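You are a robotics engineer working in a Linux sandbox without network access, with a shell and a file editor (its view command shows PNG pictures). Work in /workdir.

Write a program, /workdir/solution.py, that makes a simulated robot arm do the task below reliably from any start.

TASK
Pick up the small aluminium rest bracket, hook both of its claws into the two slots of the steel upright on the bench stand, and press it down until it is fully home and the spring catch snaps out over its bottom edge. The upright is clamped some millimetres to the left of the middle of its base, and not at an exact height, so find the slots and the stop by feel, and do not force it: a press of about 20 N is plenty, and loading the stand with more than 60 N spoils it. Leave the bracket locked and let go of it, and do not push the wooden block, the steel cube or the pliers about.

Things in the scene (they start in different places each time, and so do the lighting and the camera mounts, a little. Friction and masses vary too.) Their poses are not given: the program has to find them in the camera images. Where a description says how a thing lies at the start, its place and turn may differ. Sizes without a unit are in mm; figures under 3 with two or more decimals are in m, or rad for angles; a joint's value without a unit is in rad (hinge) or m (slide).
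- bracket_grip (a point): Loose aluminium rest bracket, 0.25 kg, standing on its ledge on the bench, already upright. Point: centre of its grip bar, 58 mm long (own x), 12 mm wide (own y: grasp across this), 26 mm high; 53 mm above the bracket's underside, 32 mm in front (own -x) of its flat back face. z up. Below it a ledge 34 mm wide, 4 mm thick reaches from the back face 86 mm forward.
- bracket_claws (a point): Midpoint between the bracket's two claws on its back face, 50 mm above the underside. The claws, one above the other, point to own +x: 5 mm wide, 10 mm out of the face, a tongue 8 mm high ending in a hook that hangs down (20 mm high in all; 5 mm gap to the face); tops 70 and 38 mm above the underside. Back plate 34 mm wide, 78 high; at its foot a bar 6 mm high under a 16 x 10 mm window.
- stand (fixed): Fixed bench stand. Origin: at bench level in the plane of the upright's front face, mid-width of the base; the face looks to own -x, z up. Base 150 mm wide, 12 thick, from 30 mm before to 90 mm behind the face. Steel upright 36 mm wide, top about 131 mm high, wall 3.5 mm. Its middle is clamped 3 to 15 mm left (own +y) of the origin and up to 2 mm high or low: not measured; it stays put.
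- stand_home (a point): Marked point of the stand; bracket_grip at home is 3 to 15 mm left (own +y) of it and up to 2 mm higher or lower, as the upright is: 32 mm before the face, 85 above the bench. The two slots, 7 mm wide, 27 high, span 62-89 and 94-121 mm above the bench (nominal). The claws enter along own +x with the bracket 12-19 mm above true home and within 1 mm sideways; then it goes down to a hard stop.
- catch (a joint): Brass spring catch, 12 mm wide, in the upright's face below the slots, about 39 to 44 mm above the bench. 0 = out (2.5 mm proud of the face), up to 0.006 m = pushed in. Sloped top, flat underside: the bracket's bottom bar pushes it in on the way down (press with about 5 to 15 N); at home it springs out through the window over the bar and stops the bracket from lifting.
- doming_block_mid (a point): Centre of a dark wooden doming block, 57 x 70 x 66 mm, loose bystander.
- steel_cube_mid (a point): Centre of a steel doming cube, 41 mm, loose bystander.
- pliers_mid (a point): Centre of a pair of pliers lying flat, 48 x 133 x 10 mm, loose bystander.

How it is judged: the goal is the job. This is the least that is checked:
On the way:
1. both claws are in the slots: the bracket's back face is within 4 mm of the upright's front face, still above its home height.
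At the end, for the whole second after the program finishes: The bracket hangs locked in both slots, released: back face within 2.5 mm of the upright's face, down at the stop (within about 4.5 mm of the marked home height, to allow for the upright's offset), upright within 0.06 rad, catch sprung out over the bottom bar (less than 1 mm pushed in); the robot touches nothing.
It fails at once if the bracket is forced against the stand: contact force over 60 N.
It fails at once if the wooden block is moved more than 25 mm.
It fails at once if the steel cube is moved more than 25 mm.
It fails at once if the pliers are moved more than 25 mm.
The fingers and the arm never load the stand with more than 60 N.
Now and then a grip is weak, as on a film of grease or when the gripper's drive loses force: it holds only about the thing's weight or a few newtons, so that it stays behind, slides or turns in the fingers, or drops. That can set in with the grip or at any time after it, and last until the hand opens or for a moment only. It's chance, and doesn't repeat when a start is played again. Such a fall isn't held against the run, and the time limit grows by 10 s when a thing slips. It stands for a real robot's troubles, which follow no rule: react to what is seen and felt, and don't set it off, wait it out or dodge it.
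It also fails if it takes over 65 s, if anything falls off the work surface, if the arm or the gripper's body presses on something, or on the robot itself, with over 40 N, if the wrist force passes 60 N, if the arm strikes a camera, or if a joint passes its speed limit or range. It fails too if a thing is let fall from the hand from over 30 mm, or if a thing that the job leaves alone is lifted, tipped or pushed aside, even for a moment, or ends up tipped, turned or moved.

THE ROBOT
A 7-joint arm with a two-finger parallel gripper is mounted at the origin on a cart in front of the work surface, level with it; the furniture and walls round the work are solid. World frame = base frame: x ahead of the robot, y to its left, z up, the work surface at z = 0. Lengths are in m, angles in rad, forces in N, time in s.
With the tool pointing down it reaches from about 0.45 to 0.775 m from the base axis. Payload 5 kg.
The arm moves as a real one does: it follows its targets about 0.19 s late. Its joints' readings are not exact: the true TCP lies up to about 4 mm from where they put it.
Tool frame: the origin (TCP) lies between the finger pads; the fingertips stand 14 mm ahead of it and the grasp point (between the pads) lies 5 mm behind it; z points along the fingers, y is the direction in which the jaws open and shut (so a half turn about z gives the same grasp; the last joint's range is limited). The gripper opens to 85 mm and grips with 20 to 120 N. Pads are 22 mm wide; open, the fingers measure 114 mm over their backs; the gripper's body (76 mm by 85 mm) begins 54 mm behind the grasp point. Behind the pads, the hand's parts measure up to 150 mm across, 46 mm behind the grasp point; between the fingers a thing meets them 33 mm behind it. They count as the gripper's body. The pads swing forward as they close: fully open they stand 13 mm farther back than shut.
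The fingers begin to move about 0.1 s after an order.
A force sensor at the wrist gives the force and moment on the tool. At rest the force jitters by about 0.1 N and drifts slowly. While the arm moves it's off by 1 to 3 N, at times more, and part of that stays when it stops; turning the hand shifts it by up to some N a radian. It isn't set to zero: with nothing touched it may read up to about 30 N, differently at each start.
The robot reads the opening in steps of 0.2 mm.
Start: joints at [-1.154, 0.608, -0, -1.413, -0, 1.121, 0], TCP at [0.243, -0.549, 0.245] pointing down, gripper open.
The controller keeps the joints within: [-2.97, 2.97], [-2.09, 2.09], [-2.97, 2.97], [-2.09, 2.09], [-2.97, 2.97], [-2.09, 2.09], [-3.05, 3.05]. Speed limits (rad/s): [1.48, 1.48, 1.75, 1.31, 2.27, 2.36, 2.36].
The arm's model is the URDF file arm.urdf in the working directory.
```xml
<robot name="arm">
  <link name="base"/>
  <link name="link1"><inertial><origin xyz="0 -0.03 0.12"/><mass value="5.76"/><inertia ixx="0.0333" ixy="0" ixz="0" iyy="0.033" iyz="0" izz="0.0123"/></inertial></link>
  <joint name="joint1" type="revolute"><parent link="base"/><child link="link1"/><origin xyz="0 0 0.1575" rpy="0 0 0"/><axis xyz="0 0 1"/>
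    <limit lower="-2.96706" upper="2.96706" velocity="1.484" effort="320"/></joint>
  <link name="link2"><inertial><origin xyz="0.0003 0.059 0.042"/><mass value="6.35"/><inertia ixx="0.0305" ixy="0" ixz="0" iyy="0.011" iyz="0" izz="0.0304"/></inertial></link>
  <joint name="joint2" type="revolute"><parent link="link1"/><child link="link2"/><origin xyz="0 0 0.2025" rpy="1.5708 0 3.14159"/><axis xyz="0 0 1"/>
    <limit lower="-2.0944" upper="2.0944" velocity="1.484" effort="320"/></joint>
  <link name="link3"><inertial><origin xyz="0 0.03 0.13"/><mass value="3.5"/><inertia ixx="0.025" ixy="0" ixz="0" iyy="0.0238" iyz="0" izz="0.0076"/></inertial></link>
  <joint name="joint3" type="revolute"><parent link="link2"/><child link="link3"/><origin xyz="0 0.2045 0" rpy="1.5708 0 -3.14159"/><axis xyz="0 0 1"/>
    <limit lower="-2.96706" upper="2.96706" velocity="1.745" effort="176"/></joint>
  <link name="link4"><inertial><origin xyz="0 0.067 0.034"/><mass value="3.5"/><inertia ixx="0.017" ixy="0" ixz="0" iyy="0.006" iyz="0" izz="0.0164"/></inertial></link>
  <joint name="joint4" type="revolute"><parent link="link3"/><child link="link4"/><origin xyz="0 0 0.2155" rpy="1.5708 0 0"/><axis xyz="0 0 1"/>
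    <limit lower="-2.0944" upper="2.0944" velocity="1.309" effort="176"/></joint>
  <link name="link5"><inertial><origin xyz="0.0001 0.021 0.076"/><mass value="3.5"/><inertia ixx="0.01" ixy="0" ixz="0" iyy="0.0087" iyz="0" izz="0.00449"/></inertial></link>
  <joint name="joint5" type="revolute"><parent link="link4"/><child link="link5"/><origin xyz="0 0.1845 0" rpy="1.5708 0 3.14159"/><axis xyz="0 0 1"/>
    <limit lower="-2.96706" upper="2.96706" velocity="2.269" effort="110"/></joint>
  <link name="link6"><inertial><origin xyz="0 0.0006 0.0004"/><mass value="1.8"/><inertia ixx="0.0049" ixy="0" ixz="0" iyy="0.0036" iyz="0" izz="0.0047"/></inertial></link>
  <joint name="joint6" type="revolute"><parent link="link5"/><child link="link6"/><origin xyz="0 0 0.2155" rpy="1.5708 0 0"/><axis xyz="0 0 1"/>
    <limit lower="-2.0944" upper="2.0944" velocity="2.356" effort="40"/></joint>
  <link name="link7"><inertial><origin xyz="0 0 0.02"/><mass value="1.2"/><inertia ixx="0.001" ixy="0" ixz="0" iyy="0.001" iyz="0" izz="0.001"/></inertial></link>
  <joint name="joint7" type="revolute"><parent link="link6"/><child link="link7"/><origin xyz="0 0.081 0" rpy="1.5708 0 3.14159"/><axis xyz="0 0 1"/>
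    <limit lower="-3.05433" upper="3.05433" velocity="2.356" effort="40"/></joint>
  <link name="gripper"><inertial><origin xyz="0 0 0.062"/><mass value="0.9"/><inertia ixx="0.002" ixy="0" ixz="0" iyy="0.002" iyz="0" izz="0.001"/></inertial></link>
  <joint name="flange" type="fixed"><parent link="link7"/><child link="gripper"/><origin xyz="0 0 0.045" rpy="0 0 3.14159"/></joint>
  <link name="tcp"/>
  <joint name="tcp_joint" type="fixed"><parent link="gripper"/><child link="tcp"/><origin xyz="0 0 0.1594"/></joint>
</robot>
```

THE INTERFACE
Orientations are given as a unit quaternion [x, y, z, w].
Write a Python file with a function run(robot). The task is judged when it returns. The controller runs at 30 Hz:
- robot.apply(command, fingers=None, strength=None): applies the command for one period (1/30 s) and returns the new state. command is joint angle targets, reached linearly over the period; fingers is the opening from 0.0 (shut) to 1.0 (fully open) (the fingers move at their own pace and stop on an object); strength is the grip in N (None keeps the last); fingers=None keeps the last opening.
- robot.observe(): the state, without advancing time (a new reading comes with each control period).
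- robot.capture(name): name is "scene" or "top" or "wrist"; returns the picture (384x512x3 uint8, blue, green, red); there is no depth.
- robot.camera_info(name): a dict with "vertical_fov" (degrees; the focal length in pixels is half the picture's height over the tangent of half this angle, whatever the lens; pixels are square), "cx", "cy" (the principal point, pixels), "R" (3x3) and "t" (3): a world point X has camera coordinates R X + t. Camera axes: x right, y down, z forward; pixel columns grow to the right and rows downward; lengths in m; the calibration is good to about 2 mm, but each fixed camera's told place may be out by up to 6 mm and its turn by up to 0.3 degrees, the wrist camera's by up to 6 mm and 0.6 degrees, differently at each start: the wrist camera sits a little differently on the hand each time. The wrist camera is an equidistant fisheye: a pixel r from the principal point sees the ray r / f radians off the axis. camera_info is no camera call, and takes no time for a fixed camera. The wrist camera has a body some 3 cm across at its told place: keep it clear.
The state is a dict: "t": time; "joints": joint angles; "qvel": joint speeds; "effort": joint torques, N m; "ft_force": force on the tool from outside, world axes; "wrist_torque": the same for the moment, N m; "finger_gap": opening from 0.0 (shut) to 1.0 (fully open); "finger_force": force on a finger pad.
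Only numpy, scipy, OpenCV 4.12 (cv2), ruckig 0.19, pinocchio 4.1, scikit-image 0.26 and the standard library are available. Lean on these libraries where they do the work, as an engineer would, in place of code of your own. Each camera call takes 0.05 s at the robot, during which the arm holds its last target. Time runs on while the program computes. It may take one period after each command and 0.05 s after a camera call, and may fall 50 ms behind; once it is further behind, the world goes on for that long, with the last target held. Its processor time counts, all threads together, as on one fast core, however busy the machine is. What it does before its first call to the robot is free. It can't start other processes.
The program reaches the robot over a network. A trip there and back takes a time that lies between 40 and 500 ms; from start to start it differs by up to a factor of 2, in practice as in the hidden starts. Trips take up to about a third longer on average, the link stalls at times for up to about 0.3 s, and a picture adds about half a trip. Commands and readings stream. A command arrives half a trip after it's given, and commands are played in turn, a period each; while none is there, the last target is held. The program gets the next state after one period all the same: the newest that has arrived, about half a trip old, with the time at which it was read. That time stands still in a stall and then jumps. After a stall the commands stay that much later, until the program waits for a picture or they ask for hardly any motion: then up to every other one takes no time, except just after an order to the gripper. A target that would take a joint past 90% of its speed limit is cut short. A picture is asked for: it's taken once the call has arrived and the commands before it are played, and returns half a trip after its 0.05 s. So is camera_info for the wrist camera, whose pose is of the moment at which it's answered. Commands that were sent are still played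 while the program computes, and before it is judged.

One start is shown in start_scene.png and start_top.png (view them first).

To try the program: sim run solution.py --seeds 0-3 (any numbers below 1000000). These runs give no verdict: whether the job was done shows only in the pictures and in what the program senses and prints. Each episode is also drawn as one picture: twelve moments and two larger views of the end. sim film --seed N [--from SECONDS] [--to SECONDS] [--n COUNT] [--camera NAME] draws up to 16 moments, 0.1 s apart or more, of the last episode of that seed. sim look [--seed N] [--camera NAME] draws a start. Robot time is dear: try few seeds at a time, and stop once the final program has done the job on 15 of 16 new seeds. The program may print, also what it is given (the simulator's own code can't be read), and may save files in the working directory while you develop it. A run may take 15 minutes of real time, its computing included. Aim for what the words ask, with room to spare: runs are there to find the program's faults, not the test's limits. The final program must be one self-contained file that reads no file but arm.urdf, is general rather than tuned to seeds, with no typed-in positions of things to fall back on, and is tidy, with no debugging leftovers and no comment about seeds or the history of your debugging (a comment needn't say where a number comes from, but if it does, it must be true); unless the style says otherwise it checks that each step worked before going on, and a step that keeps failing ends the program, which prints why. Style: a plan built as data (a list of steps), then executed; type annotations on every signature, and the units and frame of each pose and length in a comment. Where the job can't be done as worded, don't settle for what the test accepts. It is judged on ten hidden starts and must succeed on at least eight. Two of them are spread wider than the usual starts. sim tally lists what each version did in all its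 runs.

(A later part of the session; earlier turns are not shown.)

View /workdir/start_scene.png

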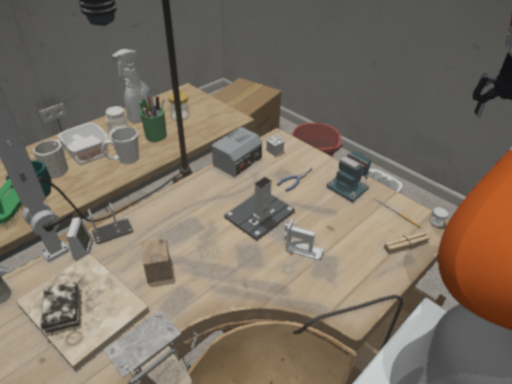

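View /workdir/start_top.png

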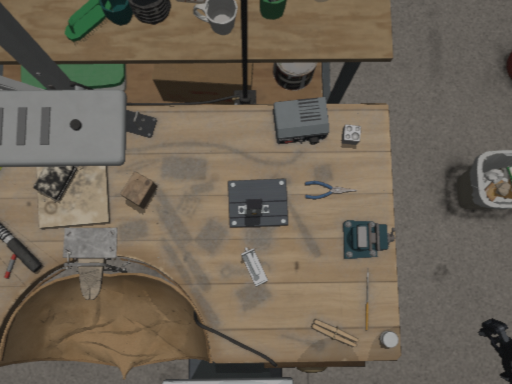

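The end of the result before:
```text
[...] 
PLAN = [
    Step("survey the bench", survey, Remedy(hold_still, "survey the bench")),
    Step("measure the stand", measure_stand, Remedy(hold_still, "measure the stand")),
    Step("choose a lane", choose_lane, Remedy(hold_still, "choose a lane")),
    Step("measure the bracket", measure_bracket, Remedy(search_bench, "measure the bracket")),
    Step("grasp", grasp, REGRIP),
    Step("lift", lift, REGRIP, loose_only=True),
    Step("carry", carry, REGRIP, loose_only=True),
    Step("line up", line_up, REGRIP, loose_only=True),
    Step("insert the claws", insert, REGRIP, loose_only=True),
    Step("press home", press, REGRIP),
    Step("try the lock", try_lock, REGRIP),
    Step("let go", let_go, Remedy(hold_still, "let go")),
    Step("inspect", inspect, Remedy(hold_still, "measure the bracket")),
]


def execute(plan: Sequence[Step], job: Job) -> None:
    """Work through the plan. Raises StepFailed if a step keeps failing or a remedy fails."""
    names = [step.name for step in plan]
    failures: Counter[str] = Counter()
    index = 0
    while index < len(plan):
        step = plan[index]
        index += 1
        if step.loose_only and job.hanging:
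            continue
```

```bash
cd /workdir && sed -n 960,990p solution.py; awk 'length>115' solution.py | wc -l; awk '{ if (length>m) m=length } END {print m}' solution.py; python -m pyflakes solution.py 2>&1 | head; python - <<'E'
import ast,re
s=open('solution.py').read()
t=ast.parse(s)
names=set()
for n in ast.walk(t):
    if isinstance(n,(ast.FunctionDef,ast.ClassDef)):
        names.add(n.name)
        if isinstance(n,ast.FunctionDef):
            if n.returns is None: print('no ret',n.name)
            for a in n.args.args:
                if a.annotation is None and a.arg!='self': print('no ann',n.name,a.arg)
    if isinstance(n,ast.Name) and isinstance(n.ctx,ast.Store): names.add(n.id)
    if isinstance(n,ast.Attribute) and isinstance(n.ctx,ast.Store): names.add(n.attr)
for k in sorted(names):
    if len(re.findall(r'\b'+k+r'\b',s))<2: print('once',k)
E
sim tally | tail -30
```

```text
            continue
        print(f"{job.arm.state['t']:5.1f} s  {step.name}")
        try:
            step.action(job)
        except StepFailed as failure:
            failures[step.name] += 1
            report(f"failed: {failure}")
            require(failures[step.name] < ATTEMPTS, f"'{step.name}' failed {ATTEMPTS} times: {failure}")
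            remedy = LOOK_AGAIN if isinstance(failure, SlotsMissed) else step.remedy
            remedy.action(job)
            index = names.index(remedy.resume)


def run(robot: Any) -> None:
    cv2.setNumThreads(1)
    arm = Arm(robot)
    lens = robot.camera_info("wrist")
    world_in_camera = pin.SE3(np.array(lens["R"]), np.array(lens["t"])).homogeneous
    job = Job(robot, arm, lens, mount=inv(world_in_camera @ arm.actual), parked=arm.target)
    try:
        execute(PLAN, job)
        print(f"{arm.state['t']:5.1f} s  done: the bracket is locked and released")
    except StepFailed as failure:
        print(f"{arm.state['t']:5.1f} s  gave up: {failure}")
0
112
once current_position
once max_acceleration
once max_jerk
once max_velocity
once run
once synchronization
once target_position
versions 1-5: 11 runs
version 6, dev/walls.py: 4 runs, on seeds 2,20,52,65; peak wrist force 25 N, highest fall 0 mm, largest shift of a thing to be left alone 0 mm
version 7, dev/e4.py: 1 runs, on seeds 6; peak wrist force 24 N, highest fall 8 mm, largest shift of a thing to be left alone 0 mm
version 8, dev/e3.py: 1 runs, on seeds 5; peak wrist force 20 N, highest fall 2 mm, largest shift of a thing to be left alone 0 mm
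version 9, dev/e1.py: 2 runs, on seeds 3,7; peak wrist force 22 N, highest fall 21 mm, largest shift of a thing to be left alone 0 mm
version 10, dev/e2.py: 1 runs, on seeds 4; peak wrist force 21 N, highest fall 7 mm, largest shift of a thing to be left alone 0 mm
version 11, dev/walls.py: 1 runs, on seeds 0; peak wrist force 20 N, highest fall 0 mm, largest shift of a thing to be left alone 0 mm
version 12, dev/e3.py: 1 runs, on seeds 11; peak wrist force 25 N, highest fall 26 mm, largest shift of a thing to be left alone 0 mm
version 13, dev/e2.py: 1 runs, on seeds 8; peak wrist force 24 N, highest fall 0 mm, largest shift of a thing to be left alone 0 mm
version 14, dev/i_flip.py: 1 runs, on seeds 68; peak wrist force 25 N, highest fall 0 mm, largest shift of a thing to be left alone 0 mm
version 15, dev/i_lost.py: 1 runs, on seeds 81; peak wrist force 21 N, highest fall 0 mm, largest shift of a thing to be left alone 0 mm
version 16, dev/i_bias.py: 1 runs, on seeds 30; peak wrist force 21 N, highest fall 0 mm, largest shift of a thing to be left alone 0 mm
version 17, dev/i_jam.py: 1 runs, on seeds 60; peak wrist force 24 N, highest fall 1 mm, largest shift of a thing to be left alone 0 mm
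The program as it stands hasn't run.
```

```bash
cd /workdir && md5sum solution.py && sim run solution.py --seeds 1000-1003 2>&1 | tee dev/final_a.txt
```

```text
4fbf843ea14cbe906e7616a0b677b026  solution.py
seed 1000: ran (28.73 s, 0.6 s of it while the program computed)
  peaks (forces smoothed over 0.04 s; joint_speed as a share of its limit): {'wrist_N': 23.45, 'joint_speed': 0.7}
  printed:
      0.0 s  survey the bench
      0.0 s  measure the stand
      2.9 s  choose a lane
      2.9 s  measure the bracket
               the bracket is standing (match 0.84)
      4.5 s  grasp
      7.3 s  lift
      8.3 s  carry
     11.2 s  line up
     12.3 s  insert the claws
               the claws went in -0.1 mm sideways from where the camera put the slots
     16.7 s  press home
               the stop was felt -0.0 mm from where it was expected
     22.2 s  try the lock
               the catch held against the pull after 1.7 mm
     24.4 s  let go
     26.0 s  inspect
     27.3 s  done: the bracket is locked and released
seed 1001: ran (29.22 s, 0.68 s of it while the program computed)
  peaks (forces smoothed over 0.04 s; joint_speed as a share of its limit): {'wrist_N': 23.04, 'joint_speed': 0.7}
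  printed:
      0.0 s  survey the bench
      0.0 s  measure the stand
      3.1 s  choose a lane
      3.1 s  measure the bracket
               the bracket is standing (match 0.84)
      4.6 s  grasp
      7.7 s  lift
      8.8 s  carry
     11.1 s  line up
     12.2 s  insert the claws
               the claws went in +0.0 mm sideways from where the camera put the slots
     16.5 s  press home
               the stop was felt -1.1 mm from where it was expected
     22.4 s  try the lock
               the catch held against the pull after 1.7 mm
     24.9 s  let go
     26.6 s  inspect
     27.8 s  done: the bracket is locked and released
seed 1002: ran (27.16 s, 0.62 s of it while the program computed)
  peaks (forces smoothed over 0.04 s; joint_speed as a share of its limit): {'wrist_N': 26.3, 'joint_speed': 0.7}
  printed:
      0.0 s  survey the bench
      0.0 s  measure the stand
      2.8 s  choose a lane
      2.8 s  measure the bracket
               the bracket is standing (match 0.86)
      4.4 s  grasp
      7.1 s  lift
      8.2 s  carry
     10.1 s  line up
     11.2 s  insert the claws
               the claws went in +0.0 mm sideways from where the camera put the slots
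     15.6 s  press home
               the stop was felt +0.6 mm from where it was expected
     21.0 s  try the lock
               the catch held against the pull after 1.7 mm
     23.0 s  let go
     24.6 s  inspect
     25.7 s  done: the bracket is locked and released
seed 1003: ran (29.2 s, 0.6 s of it while the program computed)
  peaks (forces smoothed over 0.04 s; joint_speed as a share of its limit): {'wrist_N': 25.11, 'joint_speed': 0.7}
  printed:
      0.0 s  survey the bench
      0.0 s  measure the stand
      3.1 s  choose a lane
      3.1 s  measure the bracket
               the bracket is standing (match 0.84)
      4.8 s  grasp
      7.7 s  lift
      8.8 s  carry
     10.9 s  line up
     12.1 s  insert the claws
               the claws went in -0.0 mm sideways from where the camera put the slots
     16.7 s  press home
               the stop was felt +0.3 mm from where it was expected
     22.6 s  try the lock
               the catch held against the pull after 1.7 mm
     24.9 s  let go
     26.6 s  inspect
     27.7 s  done: the bracket is locked and released
seed 1000 drawn, picture: /workdir/pics/film_31_1000.png
seed 1001 drawn, picture: /workdir/pics/film_31_1001.png
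seed 1002 drawn, picture: /workdir/pics/film_31_1002.png
seed 1003 drawn, picture: /workdir/pics/film_31_1003.png
4 run
```

View /workdir/pics/film_31_1000.png

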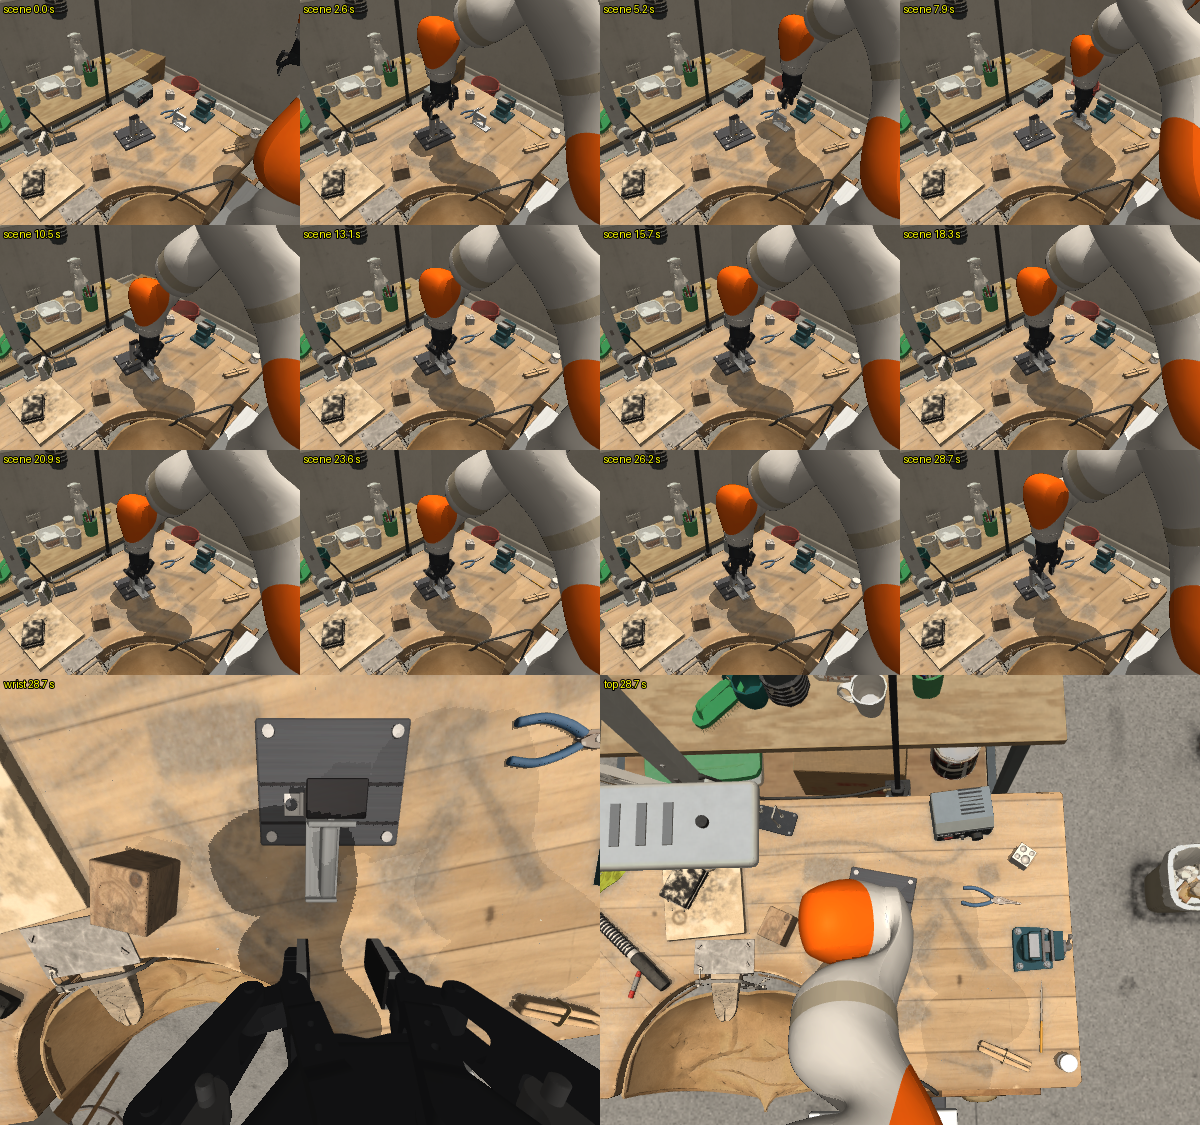

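```bash
cd /workdir && sim run solution.py --seeds 1004-1007 2>&1 | tee dev/final_b.txt
```

```text
seed 1004: ran (27.97 s, 0.67 s of it while the program computed)
  peaks (forces smoothed over 0.04 s; joint_speed as a share of its limit): {'wrist_N': 22.07, 'joint_speed': 0.7}
  printed:
      0.0 s  survey the bench
      0.0 s  measure the stand
      2.9 s  choose a lane
      2.9 s  measure the bracket
               the bracket is standing (match 0.79)
      4.9 s  grasp
      7.8 s  lift
      8.9 s  carry
     11.0 s  line up
     12.1 s  insert the claws
               the claws went in -0.0 mm sideways from where the camera put the slots
     16.5 s  press home
               the stop was felt +1.5 mm from where it was expected
     21.3 s  try the lock
               the catch held against the pull after 1.7 mm
     23.6 s  let go
     25.3 s  inspect
     26.5 s  done: the bracket is locked and released
seed 1005: ran (27.62 s, 0.7 s of it while the program computed)
  peaks (forces smoothed over 0.04 s; joint_speed as a share of its limit): {'wrist_N': 27.09, 'joint_speed': 0.7}
  printed:
      0.0 s  survey the bench
      0.0 s  measure the stand
      3.0 s  choose a lane
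      3.0 s  measure the bracket
               the bracket is standing (match 0.90)
      4.6 s  grasp
      7.5 s  lift
      8.6 s  carry
     10.9 s  line up
     12.1 s  insert the claws
               the claws went in +0.1 mm sideways from where the camera put the slots
     16.9 s  press home
               the stop was felt +1.8 mm from where it was expected
     21.8 s  try the lock
               the catch held against the pull after 1.7 mm
     24.0 s  let go
     25.0 s  inspect
     26.2 s  done: the bracket is locked and released
seed 1006: ran (28.89 s, 0.68 s of it while the program computed)
  peaks (forces smoothed over 0.04 s; joint_speed as a share of its limit): {'wrist_N': 25.67, 'joint_speed': 0.69}
  printed:
      0.0 s  survey the bench
      0.0 s  measure the stand
      3.0 s  choose a lane
      3.0 s  measure the bracket
               the bracket is standing (match 0.80)
      4.6 s  grasp
      7.5 s  lift
      8.6 s  carry
     11.0 s  line up
     12.1 s  insert the claws
               the claws went in -0.1 mm sideways from where the camera put the slots
     16.8 s  press home
               the stop was felt +0.0 mm from where it was expected
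     22.4 s  try the lock
               the catch held against the pull after 1.7 mm
     24.7 s  let go
     26.3 s  inspect
     27.4 s  done: the bracket is locked and released
seed 1007: ran (29.4 s, 0.59 s of it while the program computed)
  peaks (forces smoothed over 0.04 s; joint_speed as a share of its limit): {'wrist_N': 22.66, 'joint_speed': 0.7}
  printed:
      0.0 s  survey the bench
      0.0 s  measure the stand
      3.0 s  choose a lane
      3.0 s  measure the bracket
               the bracket is standing (match 0.82)
      4.6 s  grasp
      7.4 s  lift
      8.5 s  carry
     11.7 s  line up
     12.8 s  insert the claws
               the claws went in -0.0 mm sideways from where the camera put the slots
     17.0 s  press home
               the stop was felt -0.4 mm from where it was expected
     22.6 s  try the lock
               the catch held against the pull after 1.7 mm
     25.2 s  let go
     26.8 s  inspect
     28.0 s  done: the bracket is locked and released
seed 1004 drawn, picture: /workdir/pics/film_35_1004.png
seed 1005 drawn, picture: /workdir/pics/film_35_1005.png
seed 1006 drawn, picture: /workdir/pics/film_35_1006.png
seed 1007 drawn, picture: /workdir/pics/film_35_1007.png
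4 run
```

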